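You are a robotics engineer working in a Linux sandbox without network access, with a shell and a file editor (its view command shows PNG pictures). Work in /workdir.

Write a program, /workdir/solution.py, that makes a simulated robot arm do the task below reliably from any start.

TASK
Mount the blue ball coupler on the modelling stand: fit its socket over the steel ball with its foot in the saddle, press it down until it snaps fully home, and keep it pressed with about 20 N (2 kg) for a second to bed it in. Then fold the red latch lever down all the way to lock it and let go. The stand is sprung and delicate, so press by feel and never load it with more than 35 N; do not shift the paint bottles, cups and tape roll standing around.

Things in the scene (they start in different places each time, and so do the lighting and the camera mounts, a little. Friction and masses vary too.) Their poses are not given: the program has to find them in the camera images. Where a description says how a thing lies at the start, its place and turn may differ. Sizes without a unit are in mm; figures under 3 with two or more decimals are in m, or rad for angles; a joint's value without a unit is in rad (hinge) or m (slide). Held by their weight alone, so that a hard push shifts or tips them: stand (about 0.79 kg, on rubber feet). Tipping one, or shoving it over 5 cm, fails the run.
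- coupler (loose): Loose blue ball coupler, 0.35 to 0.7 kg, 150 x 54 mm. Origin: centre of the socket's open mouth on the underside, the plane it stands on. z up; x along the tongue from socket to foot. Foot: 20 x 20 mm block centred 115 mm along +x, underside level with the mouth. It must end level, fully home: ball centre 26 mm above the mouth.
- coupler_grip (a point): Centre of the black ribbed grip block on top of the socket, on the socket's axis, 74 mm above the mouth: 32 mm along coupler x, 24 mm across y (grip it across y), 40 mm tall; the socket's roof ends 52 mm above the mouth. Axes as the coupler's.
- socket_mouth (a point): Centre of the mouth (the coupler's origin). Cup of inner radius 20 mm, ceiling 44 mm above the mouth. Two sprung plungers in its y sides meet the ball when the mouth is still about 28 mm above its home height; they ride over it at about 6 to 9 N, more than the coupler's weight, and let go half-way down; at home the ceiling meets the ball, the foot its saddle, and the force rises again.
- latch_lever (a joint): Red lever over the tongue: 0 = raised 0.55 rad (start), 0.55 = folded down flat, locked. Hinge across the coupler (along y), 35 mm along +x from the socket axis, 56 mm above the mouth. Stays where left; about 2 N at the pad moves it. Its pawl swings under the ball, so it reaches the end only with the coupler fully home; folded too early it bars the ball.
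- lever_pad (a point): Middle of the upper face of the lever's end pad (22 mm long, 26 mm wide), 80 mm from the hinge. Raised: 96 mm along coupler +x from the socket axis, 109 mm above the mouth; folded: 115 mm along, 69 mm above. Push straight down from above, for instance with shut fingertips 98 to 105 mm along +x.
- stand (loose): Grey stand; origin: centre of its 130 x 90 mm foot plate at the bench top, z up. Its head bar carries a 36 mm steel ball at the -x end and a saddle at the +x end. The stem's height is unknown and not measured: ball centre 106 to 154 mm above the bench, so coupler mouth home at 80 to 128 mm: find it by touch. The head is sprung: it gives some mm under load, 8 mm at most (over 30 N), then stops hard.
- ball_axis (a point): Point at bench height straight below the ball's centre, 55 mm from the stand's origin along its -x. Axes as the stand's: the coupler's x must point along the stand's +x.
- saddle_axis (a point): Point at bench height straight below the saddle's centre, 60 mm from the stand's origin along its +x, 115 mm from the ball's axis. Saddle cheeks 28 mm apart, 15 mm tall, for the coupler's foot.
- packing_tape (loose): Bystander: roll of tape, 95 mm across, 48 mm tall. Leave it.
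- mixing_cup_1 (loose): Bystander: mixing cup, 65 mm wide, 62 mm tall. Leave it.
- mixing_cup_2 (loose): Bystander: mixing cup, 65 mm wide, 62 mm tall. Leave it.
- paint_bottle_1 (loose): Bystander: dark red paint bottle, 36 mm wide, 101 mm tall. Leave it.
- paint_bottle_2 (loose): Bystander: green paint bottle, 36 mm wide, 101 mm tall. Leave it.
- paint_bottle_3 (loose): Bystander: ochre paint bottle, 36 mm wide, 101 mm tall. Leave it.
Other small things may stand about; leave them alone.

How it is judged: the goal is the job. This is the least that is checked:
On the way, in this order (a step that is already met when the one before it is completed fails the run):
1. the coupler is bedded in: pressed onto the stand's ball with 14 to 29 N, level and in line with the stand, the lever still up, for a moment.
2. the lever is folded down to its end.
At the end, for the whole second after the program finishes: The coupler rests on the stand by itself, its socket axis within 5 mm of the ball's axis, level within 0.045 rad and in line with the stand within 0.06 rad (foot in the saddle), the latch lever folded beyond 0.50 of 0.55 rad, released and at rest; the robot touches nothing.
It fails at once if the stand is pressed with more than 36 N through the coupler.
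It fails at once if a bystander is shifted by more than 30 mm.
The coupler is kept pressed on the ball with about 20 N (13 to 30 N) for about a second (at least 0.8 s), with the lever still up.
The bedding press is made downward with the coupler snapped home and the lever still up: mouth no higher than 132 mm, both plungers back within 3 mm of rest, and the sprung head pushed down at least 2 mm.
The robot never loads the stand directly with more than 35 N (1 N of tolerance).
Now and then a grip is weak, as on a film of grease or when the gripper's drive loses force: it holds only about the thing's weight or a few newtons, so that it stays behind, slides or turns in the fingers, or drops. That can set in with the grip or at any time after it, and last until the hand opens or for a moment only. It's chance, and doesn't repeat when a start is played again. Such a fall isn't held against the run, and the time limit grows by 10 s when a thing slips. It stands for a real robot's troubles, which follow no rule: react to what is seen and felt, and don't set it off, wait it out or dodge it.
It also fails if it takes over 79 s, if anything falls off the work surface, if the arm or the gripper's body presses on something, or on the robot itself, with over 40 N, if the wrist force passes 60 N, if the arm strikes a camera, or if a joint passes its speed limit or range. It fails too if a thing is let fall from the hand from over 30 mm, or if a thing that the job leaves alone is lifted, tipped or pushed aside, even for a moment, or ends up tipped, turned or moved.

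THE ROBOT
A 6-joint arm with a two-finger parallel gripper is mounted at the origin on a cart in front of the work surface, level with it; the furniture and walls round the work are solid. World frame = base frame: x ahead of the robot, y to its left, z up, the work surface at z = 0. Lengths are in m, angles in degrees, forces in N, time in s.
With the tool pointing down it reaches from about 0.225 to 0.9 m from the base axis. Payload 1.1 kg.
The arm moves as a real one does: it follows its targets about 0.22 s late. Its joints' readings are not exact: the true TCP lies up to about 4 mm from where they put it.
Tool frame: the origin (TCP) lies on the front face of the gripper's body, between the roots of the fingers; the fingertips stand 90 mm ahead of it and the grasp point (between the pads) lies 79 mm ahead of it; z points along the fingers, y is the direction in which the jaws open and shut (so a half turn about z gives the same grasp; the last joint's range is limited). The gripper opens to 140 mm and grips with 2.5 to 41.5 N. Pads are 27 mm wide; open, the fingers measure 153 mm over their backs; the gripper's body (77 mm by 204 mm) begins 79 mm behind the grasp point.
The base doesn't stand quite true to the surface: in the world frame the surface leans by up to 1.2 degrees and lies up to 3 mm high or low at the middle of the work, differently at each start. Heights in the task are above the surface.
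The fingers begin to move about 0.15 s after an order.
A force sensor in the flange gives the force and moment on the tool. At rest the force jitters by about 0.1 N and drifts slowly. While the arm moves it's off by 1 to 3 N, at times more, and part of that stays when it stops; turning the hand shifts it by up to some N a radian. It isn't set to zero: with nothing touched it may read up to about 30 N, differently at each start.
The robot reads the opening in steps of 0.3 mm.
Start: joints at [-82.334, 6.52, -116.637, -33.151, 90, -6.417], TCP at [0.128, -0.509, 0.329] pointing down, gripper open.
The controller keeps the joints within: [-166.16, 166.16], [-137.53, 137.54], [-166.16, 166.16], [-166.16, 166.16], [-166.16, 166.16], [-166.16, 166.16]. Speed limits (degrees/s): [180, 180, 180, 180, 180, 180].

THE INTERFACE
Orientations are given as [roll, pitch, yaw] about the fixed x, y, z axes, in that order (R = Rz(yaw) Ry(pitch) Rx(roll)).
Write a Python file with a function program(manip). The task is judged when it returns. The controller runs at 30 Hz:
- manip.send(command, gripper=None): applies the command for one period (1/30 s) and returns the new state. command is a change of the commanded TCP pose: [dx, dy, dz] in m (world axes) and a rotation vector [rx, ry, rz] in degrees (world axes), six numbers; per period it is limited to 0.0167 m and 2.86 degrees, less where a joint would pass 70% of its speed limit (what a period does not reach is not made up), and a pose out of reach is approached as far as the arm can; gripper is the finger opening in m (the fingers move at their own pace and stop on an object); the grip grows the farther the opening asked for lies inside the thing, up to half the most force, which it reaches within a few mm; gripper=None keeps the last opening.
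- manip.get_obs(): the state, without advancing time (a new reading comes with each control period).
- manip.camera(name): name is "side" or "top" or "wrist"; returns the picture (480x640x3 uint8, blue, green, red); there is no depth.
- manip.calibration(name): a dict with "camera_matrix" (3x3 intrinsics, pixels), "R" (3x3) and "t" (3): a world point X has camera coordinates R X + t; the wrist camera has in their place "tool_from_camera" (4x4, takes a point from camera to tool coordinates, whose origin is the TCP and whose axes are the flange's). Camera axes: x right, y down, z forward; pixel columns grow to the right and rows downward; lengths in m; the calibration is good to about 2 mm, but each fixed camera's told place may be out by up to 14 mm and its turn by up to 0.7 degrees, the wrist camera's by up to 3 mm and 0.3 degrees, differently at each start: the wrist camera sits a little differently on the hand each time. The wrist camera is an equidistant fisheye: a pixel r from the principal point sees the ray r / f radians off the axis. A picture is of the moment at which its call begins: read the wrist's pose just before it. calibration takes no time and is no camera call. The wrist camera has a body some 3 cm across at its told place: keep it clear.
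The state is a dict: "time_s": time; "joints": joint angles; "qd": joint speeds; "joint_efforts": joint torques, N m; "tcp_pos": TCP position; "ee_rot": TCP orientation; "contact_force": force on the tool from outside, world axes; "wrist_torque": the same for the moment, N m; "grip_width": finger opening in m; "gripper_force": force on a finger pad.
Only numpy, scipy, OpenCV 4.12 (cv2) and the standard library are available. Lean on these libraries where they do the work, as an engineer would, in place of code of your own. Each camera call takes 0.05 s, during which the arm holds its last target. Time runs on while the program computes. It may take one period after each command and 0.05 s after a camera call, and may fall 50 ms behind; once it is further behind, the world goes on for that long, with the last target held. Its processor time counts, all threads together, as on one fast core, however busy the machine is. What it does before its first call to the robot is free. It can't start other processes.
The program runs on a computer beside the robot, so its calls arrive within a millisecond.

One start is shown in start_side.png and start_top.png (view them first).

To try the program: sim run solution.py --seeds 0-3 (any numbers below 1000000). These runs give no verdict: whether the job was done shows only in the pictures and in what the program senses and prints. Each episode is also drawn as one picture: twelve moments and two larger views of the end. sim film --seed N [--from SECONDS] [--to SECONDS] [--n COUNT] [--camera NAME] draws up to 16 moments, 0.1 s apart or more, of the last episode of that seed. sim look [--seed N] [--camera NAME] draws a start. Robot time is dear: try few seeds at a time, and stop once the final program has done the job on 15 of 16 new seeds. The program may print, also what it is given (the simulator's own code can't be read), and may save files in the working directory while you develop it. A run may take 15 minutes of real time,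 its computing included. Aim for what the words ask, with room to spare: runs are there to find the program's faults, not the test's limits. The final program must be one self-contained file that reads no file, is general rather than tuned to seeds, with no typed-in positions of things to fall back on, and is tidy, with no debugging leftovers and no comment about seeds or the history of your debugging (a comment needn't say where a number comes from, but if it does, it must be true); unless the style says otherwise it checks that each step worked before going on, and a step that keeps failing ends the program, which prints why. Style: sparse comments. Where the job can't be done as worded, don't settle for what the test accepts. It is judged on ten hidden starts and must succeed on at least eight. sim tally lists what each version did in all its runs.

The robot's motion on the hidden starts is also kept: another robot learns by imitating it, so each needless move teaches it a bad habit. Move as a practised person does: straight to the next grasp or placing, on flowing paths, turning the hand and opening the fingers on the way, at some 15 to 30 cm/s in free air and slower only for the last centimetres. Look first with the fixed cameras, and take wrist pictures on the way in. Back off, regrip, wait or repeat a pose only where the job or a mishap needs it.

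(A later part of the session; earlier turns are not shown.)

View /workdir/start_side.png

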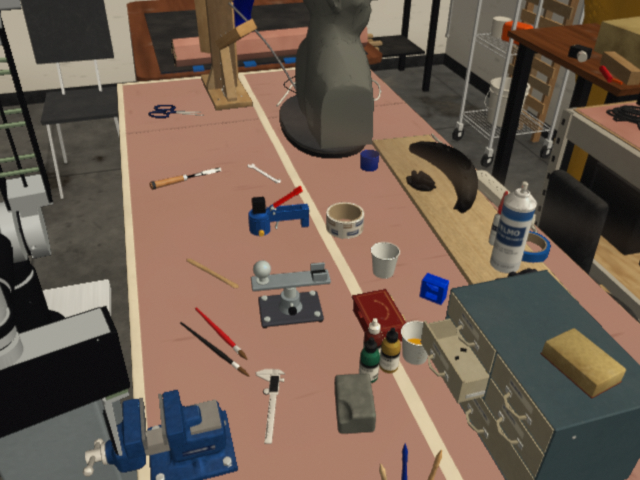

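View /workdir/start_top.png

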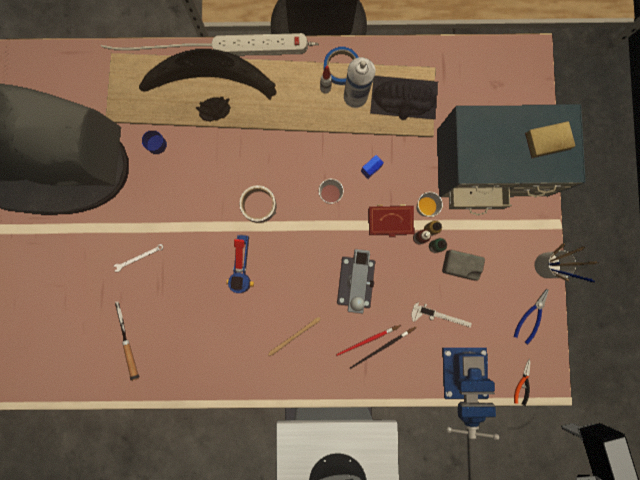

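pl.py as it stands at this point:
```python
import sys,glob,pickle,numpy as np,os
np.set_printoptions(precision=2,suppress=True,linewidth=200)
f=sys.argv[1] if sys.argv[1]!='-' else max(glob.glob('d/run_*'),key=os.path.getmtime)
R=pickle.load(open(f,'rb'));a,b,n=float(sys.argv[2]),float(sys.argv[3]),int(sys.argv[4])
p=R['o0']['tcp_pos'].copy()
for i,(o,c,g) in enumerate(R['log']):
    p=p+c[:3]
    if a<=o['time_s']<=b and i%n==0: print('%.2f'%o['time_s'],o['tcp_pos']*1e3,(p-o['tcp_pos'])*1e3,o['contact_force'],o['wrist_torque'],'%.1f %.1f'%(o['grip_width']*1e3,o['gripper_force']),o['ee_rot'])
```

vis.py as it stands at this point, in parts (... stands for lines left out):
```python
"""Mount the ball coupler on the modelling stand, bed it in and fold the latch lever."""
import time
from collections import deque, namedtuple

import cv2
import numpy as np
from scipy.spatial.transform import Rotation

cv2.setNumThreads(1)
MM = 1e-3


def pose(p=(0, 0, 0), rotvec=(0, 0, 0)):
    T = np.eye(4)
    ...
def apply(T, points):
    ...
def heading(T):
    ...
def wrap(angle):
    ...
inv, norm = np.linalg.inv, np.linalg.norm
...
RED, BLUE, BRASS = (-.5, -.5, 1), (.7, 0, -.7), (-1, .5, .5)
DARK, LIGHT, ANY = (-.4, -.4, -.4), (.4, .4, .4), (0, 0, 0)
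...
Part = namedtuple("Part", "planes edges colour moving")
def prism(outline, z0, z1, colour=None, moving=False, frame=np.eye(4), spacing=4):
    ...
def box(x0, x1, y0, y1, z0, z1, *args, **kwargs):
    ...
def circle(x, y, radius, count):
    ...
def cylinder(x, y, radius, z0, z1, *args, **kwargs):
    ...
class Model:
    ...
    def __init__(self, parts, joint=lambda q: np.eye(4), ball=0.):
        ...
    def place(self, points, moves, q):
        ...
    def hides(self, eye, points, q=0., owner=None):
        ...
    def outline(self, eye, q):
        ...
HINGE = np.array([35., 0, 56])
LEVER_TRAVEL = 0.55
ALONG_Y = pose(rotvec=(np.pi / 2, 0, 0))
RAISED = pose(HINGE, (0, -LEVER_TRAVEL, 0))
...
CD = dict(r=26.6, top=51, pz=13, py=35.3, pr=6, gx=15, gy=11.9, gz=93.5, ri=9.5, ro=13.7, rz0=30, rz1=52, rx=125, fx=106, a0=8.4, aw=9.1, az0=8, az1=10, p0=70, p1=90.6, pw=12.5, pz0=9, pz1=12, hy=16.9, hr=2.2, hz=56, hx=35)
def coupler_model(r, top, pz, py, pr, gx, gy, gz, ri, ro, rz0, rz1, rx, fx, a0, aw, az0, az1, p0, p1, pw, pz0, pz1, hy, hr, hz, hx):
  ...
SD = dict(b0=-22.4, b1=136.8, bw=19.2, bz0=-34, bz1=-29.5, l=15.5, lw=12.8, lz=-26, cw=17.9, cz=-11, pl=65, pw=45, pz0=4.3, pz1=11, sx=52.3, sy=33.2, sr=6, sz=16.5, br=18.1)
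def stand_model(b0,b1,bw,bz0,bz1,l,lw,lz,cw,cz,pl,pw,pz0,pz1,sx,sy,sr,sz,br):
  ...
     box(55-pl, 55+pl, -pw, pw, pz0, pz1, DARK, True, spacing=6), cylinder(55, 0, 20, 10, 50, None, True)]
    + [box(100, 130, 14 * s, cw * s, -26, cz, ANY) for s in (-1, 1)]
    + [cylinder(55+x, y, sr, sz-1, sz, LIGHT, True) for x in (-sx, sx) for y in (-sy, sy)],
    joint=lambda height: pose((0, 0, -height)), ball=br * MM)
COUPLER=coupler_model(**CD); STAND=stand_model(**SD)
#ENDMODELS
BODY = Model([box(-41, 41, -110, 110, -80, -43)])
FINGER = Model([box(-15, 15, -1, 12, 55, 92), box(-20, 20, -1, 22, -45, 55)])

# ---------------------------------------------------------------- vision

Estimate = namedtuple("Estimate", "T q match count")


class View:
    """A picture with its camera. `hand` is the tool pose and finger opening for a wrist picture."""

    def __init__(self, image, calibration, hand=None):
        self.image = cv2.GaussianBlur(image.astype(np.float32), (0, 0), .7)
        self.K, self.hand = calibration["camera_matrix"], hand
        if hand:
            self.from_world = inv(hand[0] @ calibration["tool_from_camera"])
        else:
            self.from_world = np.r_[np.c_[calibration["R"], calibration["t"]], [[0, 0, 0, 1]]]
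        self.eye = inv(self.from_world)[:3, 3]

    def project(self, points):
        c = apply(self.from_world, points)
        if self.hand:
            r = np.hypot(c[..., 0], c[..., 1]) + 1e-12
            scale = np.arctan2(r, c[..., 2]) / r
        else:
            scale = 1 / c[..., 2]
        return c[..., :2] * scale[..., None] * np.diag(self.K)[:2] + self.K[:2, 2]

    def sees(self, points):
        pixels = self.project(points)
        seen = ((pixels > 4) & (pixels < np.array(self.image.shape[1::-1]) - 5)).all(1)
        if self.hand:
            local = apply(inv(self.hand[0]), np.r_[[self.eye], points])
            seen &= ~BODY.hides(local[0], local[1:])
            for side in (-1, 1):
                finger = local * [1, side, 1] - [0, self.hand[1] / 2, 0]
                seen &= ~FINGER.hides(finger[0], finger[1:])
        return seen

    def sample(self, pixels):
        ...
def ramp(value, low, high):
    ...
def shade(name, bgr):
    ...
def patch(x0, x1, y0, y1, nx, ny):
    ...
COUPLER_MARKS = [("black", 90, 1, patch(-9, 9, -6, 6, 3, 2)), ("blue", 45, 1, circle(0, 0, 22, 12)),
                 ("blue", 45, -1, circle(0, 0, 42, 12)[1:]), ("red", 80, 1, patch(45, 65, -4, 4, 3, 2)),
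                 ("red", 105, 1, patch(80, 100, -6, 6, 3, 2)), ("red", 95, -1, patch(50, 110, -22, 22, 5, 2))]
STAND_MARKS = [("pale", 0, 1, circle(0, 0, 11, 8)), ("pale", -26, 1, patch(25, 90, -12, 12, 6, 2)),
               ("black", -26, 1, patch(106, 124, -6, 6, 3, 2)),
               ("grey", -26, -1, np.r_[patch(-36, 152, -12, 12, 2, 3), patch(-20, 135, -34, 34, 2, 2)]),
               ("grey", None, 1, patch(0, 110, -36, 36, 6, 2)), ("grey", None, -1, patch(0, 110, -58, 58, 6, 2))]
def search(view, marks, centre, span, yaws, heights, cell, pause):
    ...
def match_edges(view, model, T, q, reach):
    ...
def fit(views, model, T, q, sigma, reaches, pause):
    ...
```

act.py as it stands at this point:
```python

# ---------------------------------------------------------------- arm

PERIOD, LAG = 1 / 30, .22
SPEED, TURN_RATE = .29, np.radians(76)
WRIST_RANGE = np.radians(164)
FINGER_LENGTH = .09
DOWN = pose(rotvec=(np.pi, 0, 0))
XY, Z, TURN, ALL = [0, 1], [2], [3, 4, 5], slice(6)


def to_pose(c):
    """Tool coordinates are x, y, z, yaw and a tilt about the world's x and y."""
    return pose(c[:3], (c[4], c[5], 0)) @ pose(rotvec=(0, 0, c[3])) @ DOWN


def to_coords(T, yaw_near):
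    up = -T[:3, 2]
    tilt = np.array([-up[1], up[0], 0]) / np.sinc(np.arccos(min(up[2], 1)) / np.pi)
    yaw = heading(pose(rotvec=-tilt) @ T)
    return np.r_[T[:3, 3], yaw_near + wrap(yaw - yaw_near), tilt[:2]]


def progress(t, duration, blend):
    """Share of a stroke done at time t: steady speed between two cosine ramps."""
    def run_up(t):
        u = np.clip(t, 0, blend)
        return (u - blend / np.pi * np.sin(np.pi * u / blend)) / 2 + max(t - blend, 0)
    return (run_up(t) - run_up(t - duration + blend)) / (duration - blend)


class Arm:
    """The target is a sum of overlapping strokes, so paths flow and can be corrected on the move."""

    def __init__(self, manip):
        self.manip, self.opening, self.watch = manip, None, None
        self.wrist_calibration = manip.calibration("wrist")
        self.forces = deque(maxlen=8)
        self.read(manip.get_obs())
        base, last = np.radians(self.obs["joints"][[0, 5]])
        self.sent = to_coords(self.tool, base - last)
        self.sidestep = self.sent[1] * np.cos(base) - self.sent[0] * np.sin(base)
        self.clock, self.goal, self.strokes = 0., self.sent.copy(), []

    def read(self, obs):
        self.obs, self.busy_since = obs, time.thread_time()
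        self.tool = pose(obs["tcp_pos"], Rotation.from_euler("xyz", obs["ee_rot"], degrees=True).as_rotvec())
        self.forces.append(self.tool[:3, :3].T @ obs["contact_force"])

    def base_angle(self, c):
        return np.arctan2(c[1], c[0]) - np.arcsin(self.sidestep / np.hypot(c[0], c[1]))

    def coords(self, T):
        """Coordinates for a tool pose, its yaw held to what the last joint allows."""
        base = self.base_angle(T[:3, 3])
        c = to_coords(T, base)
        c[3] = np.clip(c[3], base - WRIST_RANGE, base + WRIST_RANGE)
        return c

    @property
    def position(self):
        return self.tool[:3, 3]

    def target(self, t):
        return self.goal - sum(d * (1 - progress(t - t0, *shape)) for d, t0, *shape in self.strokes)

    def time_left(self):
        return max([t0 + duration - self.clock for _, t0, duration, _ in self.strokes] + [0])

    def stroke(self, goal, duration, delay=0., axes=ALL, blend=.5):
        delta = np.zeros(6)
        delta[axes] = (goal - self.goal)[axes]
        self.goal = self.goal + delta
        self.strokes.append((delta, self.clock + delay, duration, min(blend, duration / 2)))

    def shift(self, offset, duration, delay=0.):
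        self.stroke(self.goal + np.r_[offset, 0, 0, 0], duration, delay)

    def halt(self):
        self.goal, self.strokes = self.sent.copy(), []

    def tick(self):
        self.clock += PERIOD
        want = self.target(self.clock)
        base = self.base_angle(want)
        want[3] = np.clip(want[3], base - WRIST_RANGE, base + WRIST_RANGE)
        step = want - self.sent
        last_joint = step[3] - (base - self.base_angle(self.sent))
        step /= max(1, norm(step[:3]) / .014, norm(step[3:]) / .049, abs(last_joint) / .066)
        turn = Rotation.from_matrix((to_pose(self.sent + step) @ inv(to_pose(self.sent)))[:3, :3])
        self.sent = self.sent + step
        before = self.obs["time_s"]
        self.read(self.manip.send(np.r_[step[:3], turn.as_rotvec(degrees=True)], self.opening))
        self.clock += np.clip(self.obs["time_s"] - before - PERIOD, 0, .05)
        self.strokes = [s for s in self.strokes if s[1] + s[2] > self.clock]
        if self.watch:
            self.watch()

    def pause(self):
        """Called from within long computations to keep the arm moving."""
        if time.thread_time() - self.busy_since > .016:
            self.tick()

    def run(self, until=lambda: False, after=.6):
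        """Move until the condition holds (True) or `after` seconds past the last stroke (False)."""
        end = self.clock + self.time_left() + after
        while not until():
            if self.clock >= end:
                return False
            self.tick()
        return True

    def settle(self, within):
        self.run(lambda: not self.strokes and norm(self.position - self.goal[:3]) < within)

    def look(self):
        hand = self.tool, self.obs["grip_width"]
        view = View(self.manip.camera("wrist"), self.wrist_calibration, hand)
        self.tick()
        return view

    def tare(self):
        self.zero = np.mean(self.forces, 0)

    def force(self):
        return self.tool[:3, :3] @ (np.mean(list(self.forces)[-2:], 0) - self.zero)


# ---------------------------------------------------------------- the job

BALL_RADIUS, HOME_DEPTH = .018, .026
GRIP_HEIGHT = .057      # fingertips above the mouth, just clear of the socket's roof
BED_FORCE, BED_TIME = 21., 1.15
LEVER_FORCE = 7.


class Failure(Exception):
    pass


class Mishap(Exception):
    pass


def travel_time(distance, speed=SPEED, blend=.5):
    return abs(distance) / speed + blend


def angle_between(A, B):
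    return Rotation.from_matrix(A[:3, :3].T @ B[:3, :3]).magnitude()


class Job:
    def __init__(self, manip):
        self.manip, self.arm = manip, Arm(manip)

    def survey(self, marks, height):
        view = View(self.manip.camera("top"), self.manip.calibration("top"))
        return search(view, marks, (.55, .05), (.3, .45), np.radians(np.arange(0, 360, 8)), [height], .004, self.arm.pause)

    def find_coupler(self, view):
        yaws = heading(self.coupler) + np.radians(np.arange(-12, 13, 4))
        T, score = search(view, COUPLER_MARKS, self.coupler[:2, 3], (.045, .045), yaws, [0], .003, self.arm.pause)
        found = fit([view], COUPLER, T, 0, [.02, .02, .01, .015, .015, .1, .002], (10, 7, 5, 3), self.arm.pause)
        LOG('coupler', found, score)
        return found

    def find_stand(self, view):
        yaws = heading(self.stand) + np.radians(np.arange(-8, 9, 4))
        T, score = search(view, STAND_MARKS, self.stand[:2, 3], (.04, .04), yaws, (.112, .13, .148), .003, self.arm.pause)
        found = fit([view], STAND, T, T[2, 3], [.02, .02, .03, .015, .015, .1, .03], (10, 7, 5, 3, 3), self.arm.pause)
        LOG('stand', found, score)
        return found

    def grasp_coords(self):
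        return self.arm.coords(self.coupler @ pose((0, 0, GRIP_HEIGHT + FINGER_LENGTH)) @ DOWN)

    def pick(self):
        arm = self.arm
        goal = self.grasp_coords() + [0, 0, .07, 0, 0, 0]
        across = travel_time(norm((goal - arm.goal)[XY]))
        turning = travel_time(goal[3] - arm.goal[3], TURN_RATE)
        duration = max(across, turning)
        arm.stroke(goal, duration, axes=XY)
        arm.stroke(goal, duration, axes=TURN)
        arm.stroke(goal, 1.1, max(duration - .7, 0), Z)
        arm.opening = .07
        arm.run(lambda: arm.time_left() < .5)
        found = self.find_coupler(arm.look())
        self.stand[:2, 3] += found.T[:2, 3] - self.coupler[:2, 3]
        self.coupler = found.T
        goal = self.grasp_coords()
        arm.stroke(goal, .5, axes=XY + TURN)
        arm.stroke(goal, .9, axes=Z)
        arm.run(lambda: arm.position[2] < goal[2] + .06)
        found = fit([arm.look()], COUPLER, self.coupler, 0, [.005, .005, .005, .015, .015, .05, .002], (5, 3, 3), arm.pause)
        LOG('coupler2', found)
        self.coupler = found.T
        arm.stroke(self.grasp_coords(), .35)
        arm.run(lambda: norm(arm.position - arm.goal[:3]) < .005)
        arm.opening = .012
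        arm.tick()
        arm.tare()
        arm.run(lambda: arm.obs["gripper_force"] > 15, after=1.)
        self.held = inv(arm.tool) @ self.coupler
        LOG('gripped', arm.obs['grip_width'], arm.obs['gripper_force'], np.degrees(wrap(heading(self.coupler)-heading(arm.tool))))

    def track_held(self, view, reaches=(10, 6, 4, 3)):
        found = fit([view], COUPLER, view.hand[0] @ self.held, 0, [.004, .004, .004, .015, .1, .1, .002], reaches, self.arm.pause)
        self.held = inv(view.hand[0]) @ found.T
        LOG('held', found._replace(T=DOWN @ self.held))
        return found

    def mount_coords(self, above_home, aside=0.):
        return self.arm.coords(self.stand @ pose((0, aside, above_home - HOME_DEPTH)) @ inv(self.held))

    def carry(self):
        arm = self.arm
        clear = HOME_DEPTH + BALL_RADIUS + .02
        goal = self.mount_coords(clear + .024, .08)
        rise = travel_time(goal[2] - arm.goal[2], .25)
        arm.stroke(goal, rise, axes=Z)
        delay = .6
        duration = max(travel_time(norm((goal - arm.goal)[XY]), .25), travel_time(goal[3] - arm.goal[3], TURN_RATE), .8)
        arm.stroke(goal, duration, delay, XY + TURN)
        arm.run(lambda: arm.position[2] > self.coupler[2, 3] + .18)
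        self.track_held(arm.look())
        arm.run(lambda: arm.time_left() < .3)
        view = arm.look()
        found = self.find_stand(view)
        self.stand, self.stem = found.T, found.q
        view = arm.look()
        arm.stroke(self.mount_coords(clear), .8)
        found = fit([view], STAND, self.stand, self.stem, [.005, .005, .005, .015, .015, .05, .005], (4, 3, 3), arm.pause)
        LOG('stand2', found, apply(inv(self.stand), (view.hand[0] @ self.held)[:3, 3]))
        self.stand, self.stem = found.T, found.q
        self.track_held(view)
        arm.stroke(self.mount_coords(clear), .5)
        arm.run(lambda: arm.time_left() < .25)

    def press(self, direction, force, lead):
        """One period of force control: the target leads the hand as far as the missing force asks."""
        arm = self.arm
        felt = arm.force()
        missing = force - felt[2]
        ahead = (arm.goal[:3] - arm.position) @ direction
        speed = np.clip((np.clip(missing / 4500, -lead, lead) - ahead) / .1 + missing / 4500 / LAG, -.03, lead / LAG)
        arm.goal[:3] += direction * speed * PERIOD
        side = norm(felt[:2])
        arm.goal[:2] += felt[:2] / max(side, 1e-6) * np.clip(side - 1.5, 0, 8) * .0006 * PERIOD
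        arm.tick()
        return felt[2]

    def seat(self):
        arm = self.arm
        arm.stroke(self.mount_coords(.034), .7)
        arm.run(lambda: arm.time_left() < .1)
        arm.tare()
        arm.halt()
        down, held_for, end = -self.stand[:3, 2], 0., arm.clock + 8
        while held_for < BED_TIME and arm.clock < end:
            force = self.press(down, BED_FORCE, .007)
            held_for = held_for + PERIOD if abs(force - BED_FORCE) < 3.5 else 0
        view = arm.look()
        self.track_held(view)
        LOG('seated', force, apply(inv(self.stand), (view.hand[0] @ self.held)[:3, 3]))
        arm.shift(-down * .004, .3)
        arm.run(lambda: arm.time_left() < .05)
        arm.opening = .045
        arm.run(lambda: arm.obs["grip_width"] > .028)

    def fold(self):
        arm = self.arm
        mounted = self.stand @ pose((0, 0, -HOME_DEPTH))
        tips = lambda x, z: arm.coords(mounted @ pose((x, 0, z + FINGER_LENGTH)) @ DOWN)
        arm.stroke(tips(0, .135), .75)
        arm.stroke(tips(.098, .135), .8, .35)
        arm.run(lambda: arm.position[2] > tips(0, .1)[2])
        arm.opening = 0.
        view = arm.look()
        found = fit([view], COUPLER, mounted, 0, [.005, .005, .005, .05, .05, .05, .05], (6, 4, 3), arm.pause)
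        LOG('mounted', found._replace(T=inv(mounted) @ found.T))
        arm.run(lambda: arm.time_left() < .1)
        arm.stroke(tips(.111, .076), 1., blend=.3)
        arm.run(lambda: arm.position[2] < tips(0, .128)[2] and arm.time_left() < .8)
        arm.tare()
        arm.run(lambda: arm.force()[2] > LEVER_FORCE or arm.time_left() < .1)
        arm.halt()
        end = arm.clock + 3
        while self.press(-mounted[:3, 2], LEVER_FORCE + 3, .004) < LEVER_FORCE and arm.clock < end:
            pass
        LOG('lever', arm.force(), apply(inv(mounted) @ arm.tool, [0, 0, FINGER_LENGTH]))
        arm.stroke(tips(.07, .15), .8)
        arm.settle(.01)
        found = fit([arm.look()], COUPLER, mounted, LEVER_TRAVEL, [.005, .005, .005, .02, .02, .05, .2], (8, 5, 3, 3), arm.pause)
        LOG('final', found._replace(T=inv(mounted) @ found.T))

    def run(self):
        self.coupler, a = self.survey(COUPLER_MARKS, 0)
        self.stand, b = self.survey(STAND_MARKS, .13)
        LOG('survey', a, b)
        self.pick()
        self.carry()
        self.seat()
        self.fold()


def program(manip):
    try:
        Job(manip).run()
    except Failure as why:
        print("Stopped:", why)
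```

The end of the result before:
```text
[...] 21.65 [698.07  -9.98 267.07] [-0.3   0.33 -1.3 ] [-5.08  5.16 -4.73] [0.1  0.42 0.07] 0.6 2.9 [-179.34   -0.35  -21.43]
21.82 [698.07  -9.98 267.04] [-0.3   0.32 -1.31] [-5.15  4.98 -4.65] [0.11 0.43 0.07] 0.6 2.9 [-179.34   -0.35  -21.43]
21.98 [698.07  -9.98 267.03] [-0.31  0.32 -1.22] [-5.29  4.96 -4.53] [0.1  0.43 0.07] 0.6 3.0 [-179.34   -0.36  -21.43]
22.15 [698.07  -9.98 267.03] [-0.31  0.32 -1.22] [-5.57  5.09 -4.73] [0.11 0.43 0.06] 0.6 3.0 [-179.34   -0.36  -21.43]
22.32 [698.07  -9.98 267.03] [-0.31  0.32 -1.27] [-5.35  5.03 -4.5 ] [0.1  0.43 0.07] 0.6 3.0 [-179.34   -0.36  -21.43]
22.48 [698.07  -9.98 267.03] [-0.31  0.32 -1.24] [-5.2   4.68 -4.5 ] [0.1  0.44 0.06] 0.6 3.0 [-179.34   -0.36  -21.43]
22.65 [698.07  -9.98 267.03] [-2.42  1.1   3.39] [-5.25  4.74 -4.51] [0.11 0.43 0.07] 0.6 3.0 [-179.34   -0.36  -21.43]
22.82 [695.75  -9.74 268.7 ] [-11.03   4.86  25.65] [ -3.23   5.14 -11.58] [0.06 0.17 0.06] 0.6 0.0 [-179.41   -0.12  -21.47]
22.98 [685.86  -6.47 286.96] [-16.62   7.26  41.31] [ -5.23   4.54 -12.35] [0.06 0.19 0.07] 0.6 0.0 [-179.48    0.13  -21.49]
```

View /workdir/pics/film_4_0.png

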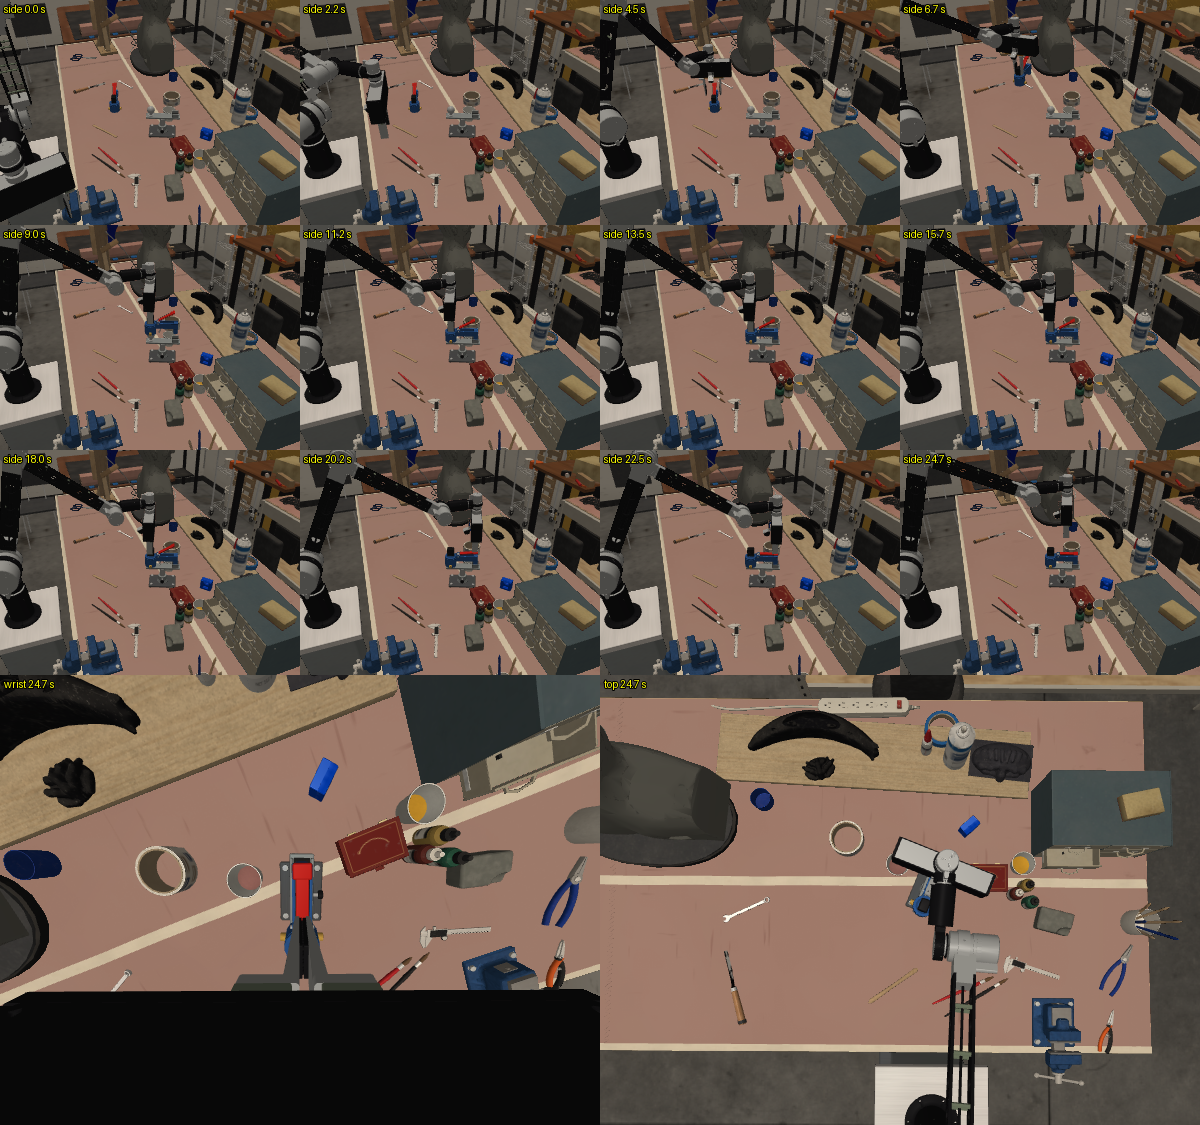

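```bash
cd /workdir; python3 - <<'E'
s=open('vis.py').read()
s=s.replace("""    def __init__(self, image, calibration, hand=None):""","""    def __init__(self, image, calibration, hand=None):
        self.blockers = []""")
s=s.replace("""                seen &= ~FINGER.hides(finger[0], finger[1:])
""","""                seen &= ~FINGER.hides(finger[0], finger[1:])
        for model, T in self.blockers:
            seen &= ~model.hides(apply(inv(T), self.eye), apply(inv(T), points))
""")
s=s.replace("FINGER = Model(","""COUPLER_BULK = Model([cylinder(0, 0, 29, 0, 54), box(-8, 8, -37, 37, 5, 21), box(0, 128, -16, 16, 0, 56),
                      box(0, 93, -15, 15, 0, 15, frame=RAISED)])
FINGER = Model(""")
open('vis.py','w').write(s)
s=open('act.py').read()
a=s.index("    def carry(self):");b=s.index("    def run(self):")
s=s[:a]+'''    def offset_from_ball(self):
        """Where the held coupler's mouth is, in the stand's axes, from the ball's centre."""
        return (inv(self.stand) @ self.arm.tool @ self.held)[:3, 3]

    def look_past_coupler(self):
        view = self.arm.look()
        return view, view.hiding(COUPLER_BULK, view.hand[0] @ self.held)

    def carry(self):
        arm = self.arm
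        hover = HOME_DEPTH + BALL_RADIUS + .016
        x, y, _ = self.offset_from_ball()
        bearing = np.clip(np.arctan2(x, abs(y)), -.6, .3)
        aside = .09 * np.array([np.sin(bearing), np.copysign(np.cos(bearing), y)])
        goal = self.mount_coords(hover + .026, aside)
        arm.stroke(goal, travel_time(goal[2] - arm.goal[2], .25), axes=Z)
        axis = np.linspace((0, 0, 0), (.125, 0, 0), 8)
        gap = cdist(apply(self.coupler, axis)[:, XY], apply(self.stand, axis)[:, XY]).min()
        delay = np.interp(gap, (.07, .17), (.9, .5))
        turning = travel_time(goal[3] - arm.goal[3], TURN_RATE)
        duration = max(travel_time(norm((goal - arm.goal)[XY]), .25), turning + .2, 1.1)
        arm.stroke(goal, duration, delay, XY)
        arm.stroke(goal, duration - .2, delay, TURN)
        arm.run(lambda: arm.position[2] > self.coupler[2, 3] + .18)
        self.track_held(arm.look())
        arm.run(lambda: arm.time_left() < .45)
        arm.stroke(self.mount_coords(hover), 1.1, axes=XY)
        arm.run(lambda: norm(self.offset_from_ball()[XY]) < .115 and abs(wrap(heading(arm.tool) - goal[3])) < .35)
        first = self.look_past_coupler()[1]
        LOG('off', self.offset_from_ball(), np.degrees(wrap(heading(arm.tool) - goal[3])))
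        arm.run(lambda: norm(self.offset_from_ball()[XY]) < .075)
        view, second = self.look_past_coupler()
        LOG('off', self.offset_from_ball(), np.degrees(wrap(heading(arm.tool) - goal[3])))
        found = self.find_stand(first)
        found = fit([first, second], STAND, found.T, found.q, [.005, .005, .005, .015, .015, .05, .005], (4, 3), arm.pause)
        LOG('stand2', found)
        self.stand, self.stem = found.T, found.q
        self.track_held(view)
        arm.stroke(self.mount_coords(hover), .6)
        arm.run(lambda: arm.time_left() < .3)

    def seat(self):
        arm = self.arm
        arm.stroke(self.mount_coords(.036), .6)
        arm.run(lambda: arm.time_left() < .1)
        arm.tare()
        held_for, end = 0., arm.clock + 8
        home = self.stand @ pose((0, 0, -HOME_DEPTH))
        for force in arm.press(home, self.held, BED_FORCE, .0014):
            held_for = held_for + PERIOD if abs(force - BED_FORCE) < 3.5 else 0
            if held_for > BED_TIME or arm.clock > end:
                break
        view = arm.look()
        LOG('seated', force, self.offset_from_ball(), Rotation.from_matrix((inv(self.stand) @ arm.tool @ self.held)[:3,:3]).as_euler('xyz',degrees=True))
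        arm.stroke(self.mount_coords(-.001), .4)
        self.track_held(view)
        arm.run(lambda: arm.time_left() < .05)
        arm.opening = .045
        arm.run(lambda: arm.obs["grip_width"] > .028)

    def fold(self):
        arm = self.arm
        mounted = self.stand @ pose((0, 0, -HOME_DEPTH))
        tips = lambda x, z: arm.coords(mounted @ pose((x, 0, z + FINGER_LENGTH)) @ DOWN)
        arm.stroke(tips(0, .135), .75)
        arm.shift((tips(.098, .135) - arm.goal)[:3], .8, .35)
        arm.run(lambda: arm.position[2] > tips(0, .1)[2])
        arm.opening = 0.
        view = arm.look()
        found = fit([view], COUPLER, mounted, 0, [.005, .005, .005, .05, .05, .05, .05], (6, 4, 3), arm.pause)
        LOG('mounted', found._replace(T=inv(mounted) @ found.T))
        arm.run(lambda: arm.time_left() < .15)
        arm.stroke(tips(.111, .07), 1.1, blend=.3)
        arm.run(lambda: arm.position[2] < tips(0, .128)[2] and arm.time_left() < .8)
        arm.tare()
        arm.run(lambda: arm.force()[2] > LEVER_FORCE + 3 or arm.time_left() < .1)
        end = arm.clock + 3
        for force in arm.press(mounted @ pose((.111, 0, 0)), inv(DOWN) @ pose((0, 0, -FINGER_LENGTH)), LEVER_FORCE + 3, .002):
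            if force > LEVER_FORCE or arm.clock > end:
                break
        LOG('lever', arm.force(), apply(inv(mounted) @ arm.tool, [0, 0, FINGER_LENGTH]))
        arm.stroke(tips(.111, .15), .8)
        arm.shift((tips(.06, .15) - arm.goal)[:3], .6, .25)
        arm.settle(.01)
        found = fit([arm.look()], COUPLER, mounted, LEVER_TRAVEL, [.005, .005, .005, .02, .02, .05, .2], (8, 5, 3, 3), arm.pause)
        LOG('final', found._replace(T=inv(mounted) @ found.T))

'''+s[b:]
s=s.replace('''    def mount_coords(self, above_home, aside=0.):
        return self.arm.coords(self.stand @ pose((0, aside, above_home - HOME_DEPTH)) @ inv(self.held))''','''    def mount_coords(self, above_home, aside=(0, 0)):
        return self.arm.coords(self.stand @ pose((*aside, above_home - HOME_DEPTH)) @ inv(self.held))''')
s=s.replace('''

# ---------------------------------------------------------------- the job''','''
    def press(self, line, point, force, gain):
        """Push a frame fixed to the tool down the z axis of `line` by feel; yields the force each period.

        The arm bends outwards under load, so the point's place and tilt are steered back,
        while any sideways force is given way to.
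        """
        self.halt()
        up, tilt = line[:3, 2], self.coords(line @ inv(point))[4:]
        outward = self.position * [1, 1, 0] / norm(self.position[XY])
        load = 0.
        while True:
            felt = self.force()
            along = felt @ up
            side = felt - along * up
            off = line[:3, 3] - (self.tool @ point)[:3, 3]
            off -= (off @ up) * up
            give = side * np.clip(1 - .7 / norm(side), 0, 1) * .001
            self.goal[:3] += (up * np.clip(gain * (along - force), -.03, .03) + give + 1.5 * off) * PERIOD
            change = .5 * (along - load)
            load += change
            self.goal[:3] -= outward * .0002 * change
            self.goal[4:] += 2 * (tilt - to_coords(self.tool, 0)[4:]) * PERIOD
            self.tick()
            yield along


# ---------------------------------------------------------------- the job''')
open('act.py','w').write(s)
s=open('vis.py').read()
s=s.replace("import time\n","import copy\nimport time\n").replace("from scipy.spatial.transform","from scipy.spatial.distance import cdist\nfrom scipy.spatial.transform")
s=s.replace("    def project(self","""    def hiding(self, model, T):
        view = copy.copy(self)
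        view.blockers = [(model, T)]
        return view

    def project(self""")
open('vis.py','w').write(s)
E
cat vis.py act.py shim.py > dev.py; sim run dev.py --seeds 5; python3 pl.py - 4.5 20 4
```

```text
seed 5: ran (20.07 s)
  peaks (forces smoothed over 0.04 s; joint_speed as a share of its limit): {'wrist_N': 16.92, 'joint_speed': 0.4}
  printed:
    0.40 survey 0.899 0.95
    4.38 coupler [506.  311.7   4.3] rpy [  -0.9     0.63 -171.79] q 0.0001 m 0.84 n 229 0.7868
    4.93 coupler2 [505.7 311.4   4.3] rpy [  -1.01    0.67 -171.82] q -0.0000 m 0.80 n 200
    5.77 gripped 0.0238 20.7454 -0.0324
    6.48 held [   0.6    0.1 -147.3] rpy [-0.04 -0.36 -0.14] q 0.0001 m 0.63 n 126
    9.20 off [-0.0258  0.0976  0.0593] 9.5236
    9.75 off [-0.0148  0.0598  0.0603] 0.0817
    9.88 stand [532.7 117.9 107.5] rpy [ 0.66 -0.32 -9.37] q 0.1116 m 0.90 n 263 0.8156
    9.92 stand2 [532.6 117.6 107.1] rpy [ 0.88 -0.36 -9.44] q 0.1115 m 0.87 n 471
    9.92 held [   0.6    0.1 -147.3] rpy [ 0.11 -0.35  0.02] q 0.0001 m 0.63 n 126
    14.73 seated 21.9291 [ 0.0013  0.0005 -0.0291] [0.0447 0.0655 0.0716]
    14.73 held [   1.1    0.2 -147.6] rpy [ 0.23 -0.72  0.08] q 0.0001 m 0.65 n 129
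    15.98 mounted [2.1 0.6 1.2] rpy [-0.11  0.16 -0.29] q 0.0004 m 0.79 n 193
    17.75 lever [-5.3253 -0.2312  8.2229] [0.1111 0.0001 0.0681]
    18.77 final [2.7 0.4 4. ] rpy [ 0.08 -0.15 -0.13] q 0.5420 m 0.60 n 84
    /workdir/d/run_218500303.pkl
seed 5 drawn, picture: /workdir/pics/film_5_5.png
1 run
4.58 [506.24 305.38 240.76] [ -0.63   1.59 -26.66] [  6.7  -10.71  -1.31] [-0.62 -0.36 -0.06] 70.1 0.0 [ 179.93    0.04 -176.21]
4.72 [506.16 306.2  223.56] [ -1.18   2.36 -23.33] [  6.13 -10.33  -1.25] [-0.59 -0.33 -0.08] 70.1 0.0 [ 179.82    0.11 -175.26]
4.85 [506.04 307.64 209.93] [ -1.3    1.52 -28.29] [ 5.15 -9.74 -1.34] [-0.59 -0.32 -0.09] 70.1 0.0 [ 179.44    0.45 -173.65]
5.03 [505.46 308.73 188.55] [ -0.78   0.36 -29.38] [ 6.04 -9.62 -0.86] [-0.59 -0.31 -0.1 ] 70.1 0.0 [ 179.16    0.63 -172.21]
5.17 [505.55 309.04 171.15] [ -1.16  -0.34 -18.97] [  6.6  -10.61  -0.9 ] [-0.63 -0.32 -0.12] 70.1 0.0 [ 179.08    0.71 -171.91]
5.30 [504.66 308.77 157.96] [-0.35 -0.18 -6.67] [  6.52 -10.67  -2.52] [-0.59 -0.31 -0.11] 70.1 0.0 [ 179.06    0.58 -171.83]
5.43 [504.41 308.76 153.46] [-0.1  -0.17 -2.17] [  6.32 -10.59  -1.42] [-0.6  -0.33 -0.11] 70.1 0.0 [ 179.01    0.63 -171.8 ]
5.57 [504.48 308.84 152.69] [-0.17 -0.25 -1.4 ] [  6.39 -11.35  -1.38] [-0.63 -0.33 -0.13] 59.6 0.0 [ 178.97    0.7  -171.8 ]
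5.70 [504.39 308.81 152.24] [-0.08 -0.22 -0.95] [  6.63 -11.18  -1.7 ] [-0.64 -0.34 -0.12] 32.1 0.0 [ 178.97    0.69 -171.8 ]
5.83 [504.39 308.68 152.09] [-0.08 -0.1  -0.56] [  5.39 -12.99   0.94] [-0.97 -0.16 -0.13] 23.8 20.7 [ 179.      0.7  -171.79]
5.97 [504.38 308.69 152.09] [-0.07 -0.1   5.28] [  5.59 -12.81   0.88] [-0.97 -0.2  -0.14] 23.8 20.7 [ 179.      0.7  -171.79]
6.10 [503.14 308.3  152.55] [ 1.16  0.29 23.21] [  5.88 -10.35  -7.67] [-0.61 -0.49 -0.11] 23.8 20.7 [ 179.05    0.3  -171.79]
6.23 [501.9  307.71 163.57] [ 2.41  0.88 41.98] [  5.42 -10.57  -8.58] [-0.58 -0.46 -0.1 ] 23.8 20.7 [ 179.13    0.05 -171.79]
6.37 [502.62 308.05 188.08] [ 1.7   0.42 50.79] [  6.35 -10.04  -8.18] [-0.56 -0.47 -0.12] 23.8 20.7 [ 179.09    0.19 -171.79]
6.55 [503.56 308.49 228.15] [ 1.02 -2.11 56.53] [  6.16 -10.39  -7.39] [-0.52 -0.52 -0.13] 23.8 20.7 [ 178.98    0.5  -172.04]
6.68 [502.99 307.05 259.32] [ 2.05 -4.27 54.88] [ 5.78 -9.73 -7.64] [-0.58 -0.42 -0.07] 23.8 20.7 [ 179.1     0.08 -174.79]
6.82 [504.24 304.81 295.28] [ 1.36 -6.55 36.83] [  5.86 -10.72  -6.38] [-0.59 -0.46 -0.05] 23.8 20.7 [178.94   0.3  179.08]
6.95 [504.53 300.78 319.79] [ 1.64 -7.1  17.82] [  6.73 -10.41  -6.99] [-0.62 -0.47  0.04] 23.8 20.7 [178.91   0.19 170.43]
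7.08 [504.78 296.19 331.84] [ 1.96 -7.09  5.96] [  5.33 -12.23  -6.77] [-0.7  -0.46  0.09] 23.8 20.7 [178.96  -0.02 160.72]
7.22 [505.16 291.53 335.25] [ 2.14 -7.01  2.56] [  5.45 -12.6   -6.62] [-0.75 -0.43  0.18] 23.8 20.7 [179.12  -0.25 150.7 ]
7.35 [506.21 287.15 336.72] [ 1.67 -7.21  1.08] [  5.54 -12.33  -6.56] [-0.76 -0.44  0.25] 23.8 20.7 [179.19  -0.37 140.59]
7.48 [506.7  282.52 336.75] [ 1.75 -7.17  1.05] [  5.93 -12.74  -6.43] [-0.81 -0.43  0.34] 23.8 20.7 [179.35  -0.49 130.45]
7.62 [507.24 277.93 336.74] [ 1.77 -7.16  1.07] [  4.31 -14.44  -7.09] [-0.88 -0.37  0.4 ] 23.8 20.7 [179.51  -0.56 120.31]
7.75 [507.8  273.35 336.73] [ 1.78 -7.16  1.08] [  4.11 -13.24  -6.94] [-0.9  -0.33  0.45] 23.8 20.7 [179.65  -0.6  110.17]
7.88 [508.35 268.77 336.71] [ 1.8  -7.16  1.1 ] [  4.39 -13.98  -6.22] [-0.92 -0.28  0.5 ] 23.8 20.7 [179.8   -0.6  100.03]
8.02 [508.9  264.19 336.68] [ 1.82 -7.17  1.12] [  3.56 -12.98  -6.61] [-0.93 -0.25  0.53] 23.8 20.7 [179.93  -0.57  89.89]
8.15 [509.46 259.61 336.66] [ 1.84 -7.17  1.15] [  2.71 -14.48  -6.44] [-0.93 -0.19  0.56] 23.8 20.7 [-179.95   -0.51   79.75]
8.28 [510.01 255.04 336.64] [ 1.85 -7.18  1.17] [  1.71 -13.82  -7.07] [-0.93 -0.14  0.57] 23.8 20.7 [-179.86   -0.44   69.61]
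8.42 [510.57 250.47 336.62] [ 1.86 -7.19  1.18] [  1.33 -13.32  -7.11] [-0.92 -0.08  0.56] 23.8 20.7 [-179.79   -0.34   59.47]
8.55 [511.12 245.9  336.61] [ 1.88 -7.21  1.2 ] [  1.3  -12.35  -6.75] [-0.88 -0.04  0.54] 23.8 20.7 [-179.75   -0.24   49.33]
8.68 [511.68 241.33 336.6 ] [ 1.89 -7.22  1.2 ] [  0.88 -13.36  -7.32] [-0.88  0.02  0.53] 23.8 20.7 [-179.74   -0.13   39.19]
8.82 [512.25 236.77 336.6 ] [ 1.9  -7.24  1.21] [ -0.36 -12.17  -5.97] [-0.82  0.09  0.47] 23.8 20.7 [-179.76   -0.04   29.05]
8.95 [512.81 232.2  336.6 ] [ 1.9  -7.26  1.21] [ -0.64 -11.14  -6.26] [-0.78  0.09  0.4 ] 23.8 20.7 [-179.8     0.05   18.91]
9.08 [513.38 227.64 336.6 ] [ 1.9  -7.27  1.2 ] [ -0.97 -11.28  -5.9 ] [-0.71  0.08  0.32] 23.8 20.7 [-179.86    0.12    9.  ]
9.27 [514.13 221.67 336.62] [ 1.98 -8.08  1.19] [ -0.63 -10.51  -5.89] [-0.67  0.13  0.26] 23.8 20.7 [-179.95    0.17   -1.44]
9.40 [514.67 217.01 336.57] [  2.55 -13.15   1.23] [-0.32 -9.87 -7.14] [-0.62  0.12  0.22] 23.8 20.7 [-179.98    0.2    -5.5 ]
9.53 [515.74 208.85 336.74] [  3.28 -20.99   1.06] [ -0.93 -10.33  -6.73] [-0.58  0.14  0.24] 23.8 20.7 [179.97   0.21  -7.21]
9.67 [517.71 195.65 337.33] [  3.52 -27.44   0.47] [ -0.5  -10.27  -6.18] [-0.59  0.13  0.23] 23.8 20.7 [179.99   0.1   -7.76]
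9.85 [520.63 173.1  337.84] [  3.56 -31.16  -0.03] [-0.98 -9.49 -5.86] [-0.5   0.17  0.24] 23.8 20.7 [179.98   0.01  -7.96]
9.98 [523.02 153.2  337.88] [  2.66 -24.28  -0.51] [ -0.57 -10.69  -6.42] [-0.69  0.12  0.22] 23.8 20.7 [179.99  -0.01  -7.99]
10.12 [525.02 136.39 337.77] [  2.19 -14.1   -9.62] [ -0.22 -10.47  -6.21] [-0.71  0.12  0.2 ] 23.8 20.7 [-180.     -0.05   -8.07]
10.25 [526.78 126.44 333.88] [  2.61  -8.03 -26.24] [ -1.1  -11.27  -5.58] [-0.7   0.16  0.22] 23.8 20.7 [-179.87   -0.28   -8.22]
10.38 [528.64 120.98 318.68] [  2.43  -5.19 -29.92] [ -1.02 -10.88  -5.99] [-0.67  0.15  0.22] 23.8 20.7 [-179.64   -0.24   -8.61]
10.52 [530.1  117.36 299.05] [  1.39  -1.97 -22.6 ] [ -1.82 -10.35  -6.6 ] [-0.65  0.18  0.23] 23.8 20.7 [-179.45   -0.05   -9.06]
10.65 [530.92 115.73 283.6 ] [  0.64  -0.22 -16.25] [ -0.93 -10.39  -6.81] [-0.68  0.16  0.22] 23.8 20.7 [-179.34    0.02   -9.29]
10.78 [531.37 115.48 272.87] [ 0.22  0.08 -9.67] [ -0.14 -10.62  -6.11] [-0.65  0.16  0.22] 23.8 20.7 [-179.28   -0.02   -9.39]
10.92 [531.55 115.52 266.41] [ 0.03  0.1  -7.04] [ -1.01 -10.75  -5.85] [-0.67  0.17  0.22] 23.8 20.7 [-179.25   -0.05   -9.42]
11.05 [531.73 115.56 262.26] [-0.21  0.1  -6.68] [ -0.25 -10.73  -5.61] [-0.66  0.14  0.2 ] 23.8 20.7 [-179.22   -0.11   -9.44]
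11.18 [531.85 115.58 258.54] [-0.44  0.13 -6.7 ] [ -1.88 -11.06  -2.8 ] [-0.78  0.55  0.21] 23.8 20.7 [-179.21   -0.14   -9.44]
11.32 [532.74 115.67 256.37] [-2.68 -0.19 -7.4 ] [ -1.35 -10.87   1.88] [-0.75  0.45  0.21] 23.8 20.7 [-179.14   -0.37   -9.45]
11.45 [532.69 115.53 253.83] [-3.76 -0.19 -7.03] [  0.63 -11.     2.15] [-0.77 -0.24  0.21] 23.8 20.7 [-179.12   -0.46   -9.47]
11.58 [530.43 115.24 249.26] [-1.03  0.28 -4.89] [  1.43 -10.13  -1.93] [-0.62 -0.21  0.2 ] 23.8 20.7 [-179.21   -0.05   -9.48]
11.72 [529.67 115.52 246.07] [ 0.88  0.3  -4.67] [ 0.57 -8.84  0.35] [-0.07 -0.27  0.22] 23.8 20.8 [-179.13    0.17   -9.48]
11.85 [530.11 115.4  242.96] [ 1.04  0.63 -4.38] [ 0.87 -8.83 -1.87] [-0.1  -0.34  0.22] 23.8 20.8 [-179.23    0.26   -9.49]
11.98 [530.44 115.38 239.45] [ 1.75  1.04 -4.01] [ 1.28 -8.59 -3.98] [-0.11 -0.36  0.2 ] 23.8 20.8 [-179.32    0.32   -9.51]
12.12 [530.7  115.65 235.66] [ 2.6   1.23 -3.78] [ 1.55 -9.52 -6.5 ] [-0.3  -0.22  0.2 ] 23.8 20.7 [-179.4     0.38   -9.5 ]
12.25 [531.22 116.18 231.78] [ 3.09  1.04 -3.85] [-2.43 -9.98 -4.34] [-0.48  0.38  0.22] 23.8 20.7 [-179.43    0.38   -9.47]
12.38 [533.21 116.38 229.83] [ 0.33  0.8  -5.32] [ -5.02 -11.38   0.88] [-0.77  0.91  0.19] 23.8 20.7 [-179.38   -0.01   -9.49]
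12.52 [534.06 116.64 227.78] [-2.77  0.19 -5.52] [ -9.21 -12.     7.27] [-0.91  1.94  0.24] 23.8 20.7 [-179.29   -0.27   -9.48]
12.65 [533.61 116.61 226.67] [-5.21 -0.26 -5.42] [ -8.79 -12.61  12.01] [-0.99  1.88  0.23] 23.8 20.8 [-179.2    -0.55   -9.48]
12.78 [532.84 116.54 226.31] [-6.36 -0.57 -5.49] [ -4.32 -12.45  12.32] [-0.95  0.96  0.22] 23.8 20.8 [-179.13   -0.79   -9.48]
12.92 [532.17 116.48 226.81] [-6.32 -0.67 -6.47] [  0.83 -12.26   9.88] [-0.92 -0.19  0.21] 23.8 20.7 [-179.07   -0.94   -9.48]
13.05 [531.92 116.47 227.18] [-5.87 -0.74 -7.78] [  3.15 -12.02   8.38] [-0.96 -0.65  0.2 ] 23.8 20.7 [-179.05   -0.98   -9.45]
13.18 [531.73 116.4  226.95] [-5.57 -0.86 -8.64] [  4.24 -12.08   8.82] [-0.86 -1.04  0.21] 23.8 20.7 [-179.04   -0.87   -9.45]
13.32 [532.03 116.32 226.9 ] [-5.73 -0.99 -9.62] [  4.91 -11.5    9.17] [-0.82 -1.22  0.19] 23.8 20.7 [-179.04   -0.75   -9.44]
13.45 [532.5  116.26 226.45] [ -6.12  -1.12 -10.07] [  4.01 -11.4   10.99] [-0.77 -1.14  0.22] 23.8 20.7 [-179.05   -0.61   -9.43]
13.58 [532.8  116.25 225.97] [ -6.73  -1.3  -10.12] [  2.52 -10.96  12.91] [-0.72 -0.94  0.2 ] 23.8 20.8 [-179.07   -0.47   -9.42]
13.72 [532.9  116.23 225.68] [ -7.18  -1.42 -10.04] [  2.77 -10.99  13.83] [-0.65 -0.97  0.21] 23.8 20.8 [-179.08   -0.37   -9.41]
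13.85 [532.92 116.2  225.63] [ -7.24  -1.48 -10.06] [  3.48 -10.34  13.89] [-0.58 -1.12  0.22] 23.8 20.8 [-179.1    -0.29   -9.4 ]
13.98 [532.96 116.2  225.62] [ -7.09  -1.47 -10.11] [  4.05 -10.29  13.99] [-0.5  -1.2   0.22] 23.8 20.8 [-179.11   -0.22   -9.4 ]
14.12 [533.05 116.21 225.65] [ -6.88  -1.47 -10.2 ] [  4.27 -10.05  14.12] [-0.48 -1.19  0.22] 23.8 20.8 [-179.13   -0.15   -9.39]
14.25 [533.19 116.23 225.56] [ -6.79  -1.48 -10.16] [  3.76 -10.27  14.34] [-0.46 -1.11  0.22] 23.8 20.8 [-179.15   -0.07   -9.39]
14.38 [533.32 116.25 225.43] [ -6.76  -1.48 -10.02] [ 2.94 -9.89 14.67] [-0.46 -0.96  0.23] 23.8 20.8 [-179.17   -0.01   -9.39]
14.52 [533.42 116.27 225.35] [-6.83 -1.48 -9.86] [ 2.07 -9.75 15.21] [-0.45 -0.84  0.23] 23.8 20.8 [-179.18    0.03   -9.39]
14.65 [533.45 116.26 225.34] [-6.88 -1.45 -9.68] [ 2.4  -9.75 15.19] [-0.4  -0.82  0.25] 23.8 20.8 [-179.19    0.05   -9.39]
14.83 [533.47 116.26 225.35] [-6.41 -1.32 -8.61] [ 1.81 -9.53 15.5 ] [-0.34 -0.82  0.26] 23.8 20.8 [-179.2     0.06   -9.39]
14.97 [533.52 116.26 225.4 ] [-3.41 -0.61 -1.91] [ 1.08 -9.37 14.84] [-0.34 -0.61  0.27] 23.8 20.8 [-179.2     0.06   -9.39]
15.10 [533.48 116.23 226.72] [-1.59 -0.16  0.7 ] [-0.42 -9.17  8.95] [-0.39 -0.1   0.26] 23.8 20.8 [-179.18   -0.06   -9.39]
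15.23 [533.38 116.18 228.33] [-1.47 -0.11 -0.87] [-1.69 -9.62  3.8 ] [-0.41  0.32  0.24] 23.8 20.7 [-179.15   -0.22   -9.44]
15.37 [532.75 115.86 227.85] [-0.85  0.2  -0.04] [ -0.36 -10.79  -1.85] [-0.73 -0.01  0.21] 39.6 0.0 [-179.26   -0.17   -9.46]
15.50 [532.4  115.83 227.72] [-0.61  0.11  8.28] [ -0.65 -11.03  -1.81] [-0.72 -0.01  0.21] 44.6 0.0 [-179.27   -0.13   -9.46]
15.63 [530.95 115.71 230.99] [ 0.55 -0.12 27.18] [ -1.01 -11.16  -3.22] [-0.73  0.    0.23] 44.9 0.0 [-179.33    0.13   -9.46]
15.77 [531.   115.74 246.75] [ 2.05 -0.9  38.4 ] [ -0.83 -10.93  -2.76] [-0.72 -0.01  0.22] 44.9 0.0 [-179.29    0.04   -9.46]
15.90 [532.28 115.79 271.18] [14.7  -3.57 31.23] [ -2.09 -11.61  -2.56] [-0.74  0.05  0.24] 44.9 0.0 [-179.21   -0.23   -9.41]
16.08 [543.87 113.88 298.05] [43.44 -8.43  8.41] [ -1.56 -10.6   -1.24] [-0.69  0.11  0.22] 44.9 0.0 [-179.09   -0.63   -9.36]
16.22 [568.93 109.83 306.76] [45.35 -8.87 -0.12] [ -1.03 -11.01  -1.24] [-0.69  0.05  0.22] 28.3 0.0 [-179.07   -0.73   -9.34]
16.35 [598.31 104.76 308.01] [28.04 -5.82 -1.32] [ -0.9  -11.09  -0.72] [-0.74  0.01  0.23] 3.9 0.0 [-179.11   -0.62   -9.39]
16.48 [617.32 101.33 307.59] [10.82 -2.63 -3.82] [  0.08 -11.23  -1.17] [-0.74 -0.02  0.24] 0.6 0.0 [-179.13   -0.53   -9.42]
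16.62 [624.84  99.79 305.95] [  5.21  -1.27 -11.41] [ -1.   -10.42  -1.22] [-0.69  0.02  0.22] 0.6 0.0 [-179.13   -0.49   -9.41]
16.75 [628.09  99.11 299.79] [  4.19  -0.79 -16.08] [ -1.7  -11.34  -0.31] [-0.71  0.07  0.24] 0.6 0.0 [-179.13   -0.46   -9.41]
16.88 [631.28  98.64 290.4 ] [  3.24  -0.53 -17.51] [ -0.5  -10.92  -1.39] [-0.71  0.02  0.22] 0.6 0.0 [-179.11   -0.51   -9.43]
17.02 [634.85  98.12 281.29] [  1.89  -0.21 -19.23] [  2.12 -11.32   3.78] [-0.88 -0.65  0.22] 0.6 2.1 [-179.05   -0.8    -9.46]
17.15 [636.84  97.73 270.13] [  2.14  -0.02 -18.87] [  2.65 -11.72   2.38] [-0.78 -0.54  0.21] 0.6 1.6 [-179.08   -0.69   -9.47]
17.28 [637.71  97.65 257.02] [  2.89  -0.09 -13.63] [  0.32 -11.05   1.45] [-0.72 -0.23  0.22] 0.6 0.9 [-179.14   -0.36   -9.45]
17.42 [639.19  97.55 247.02] [ 1.7  -0.08 -6.08] [  0.08 -11.12   0.73] [-0.74 -0.29  0.22] 0.6 0.9 [-179.17   -0.26   -9.44]
17.55 [640.14  97.47 242.32] [ 1.28  0.02 -3.69] [ -0.52 -11.27   0.76] [-0.73 -0.11  0.23] 0.6 0.8 [-179.15   -0.29   -9.44]
17.68 [640.72  97.56 240.54] [ 0.15 -0.13 -3.7 ] [ -5.91 -10.94   5.85] [-0.7   1.05  0.24] 0.6 3.7 [-179.11   -0.4    -9.43]
17.82 [640.87  97.59 239.43] [-0.7  -0.24 -2.69] [ -7.49 -11.08   9.31] [-0.71  1.43  0.25] 0.6 5.4 [-179.07   -0.52   -9.43]
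17.95 [640.68  97.58 239.16] [-0.5  -0.31  5.04] [ -6.72 -11.21  10.1 ] [-0.72  1.34  0.23] 0.6 5.8 [-179.05   -0.6    -9.42]
18.08 [640.    97.48 241.  ] [-0.67 -0.3  24.24] [ -0.25 -11.24   2.15] [-0.79  0.01  0.21] 0.6 2.1 [-179.09   -0.47   -9.42]
18.22 [637.91  97.16 251.48] [-9.78  1.57 41.52] [ -1.46 -11.57  -2.7 ] [-0.74  0.01  0.24] 0.6 0.0 [-179.21    0.07   -9.44]
18.35 [632.52  97.02 275.82] [-25.71   5.03  38.05] [ -0.36 -10.14  -2.13] [-0.72 -0.03  0.21] 0.6 0.0 [-179.17   -0.09   -9.49]
18.48 [617.92  99.02 301.3 ] [-25.77   5.38  19.88] [  0.92 -12.75  -0.99] [-0.76 -0.02  0.21] 0.6 0.0 [-179.1    -0.4    -9.54]
18.62 [601.31 101.73 316.01] [-11.39   3.05   5.47] [ -1.32 -10.59  -0.72] [-0.73  0.05  0.22] 0.6 0.0 [-179.07   -0.5    -9.52]
```

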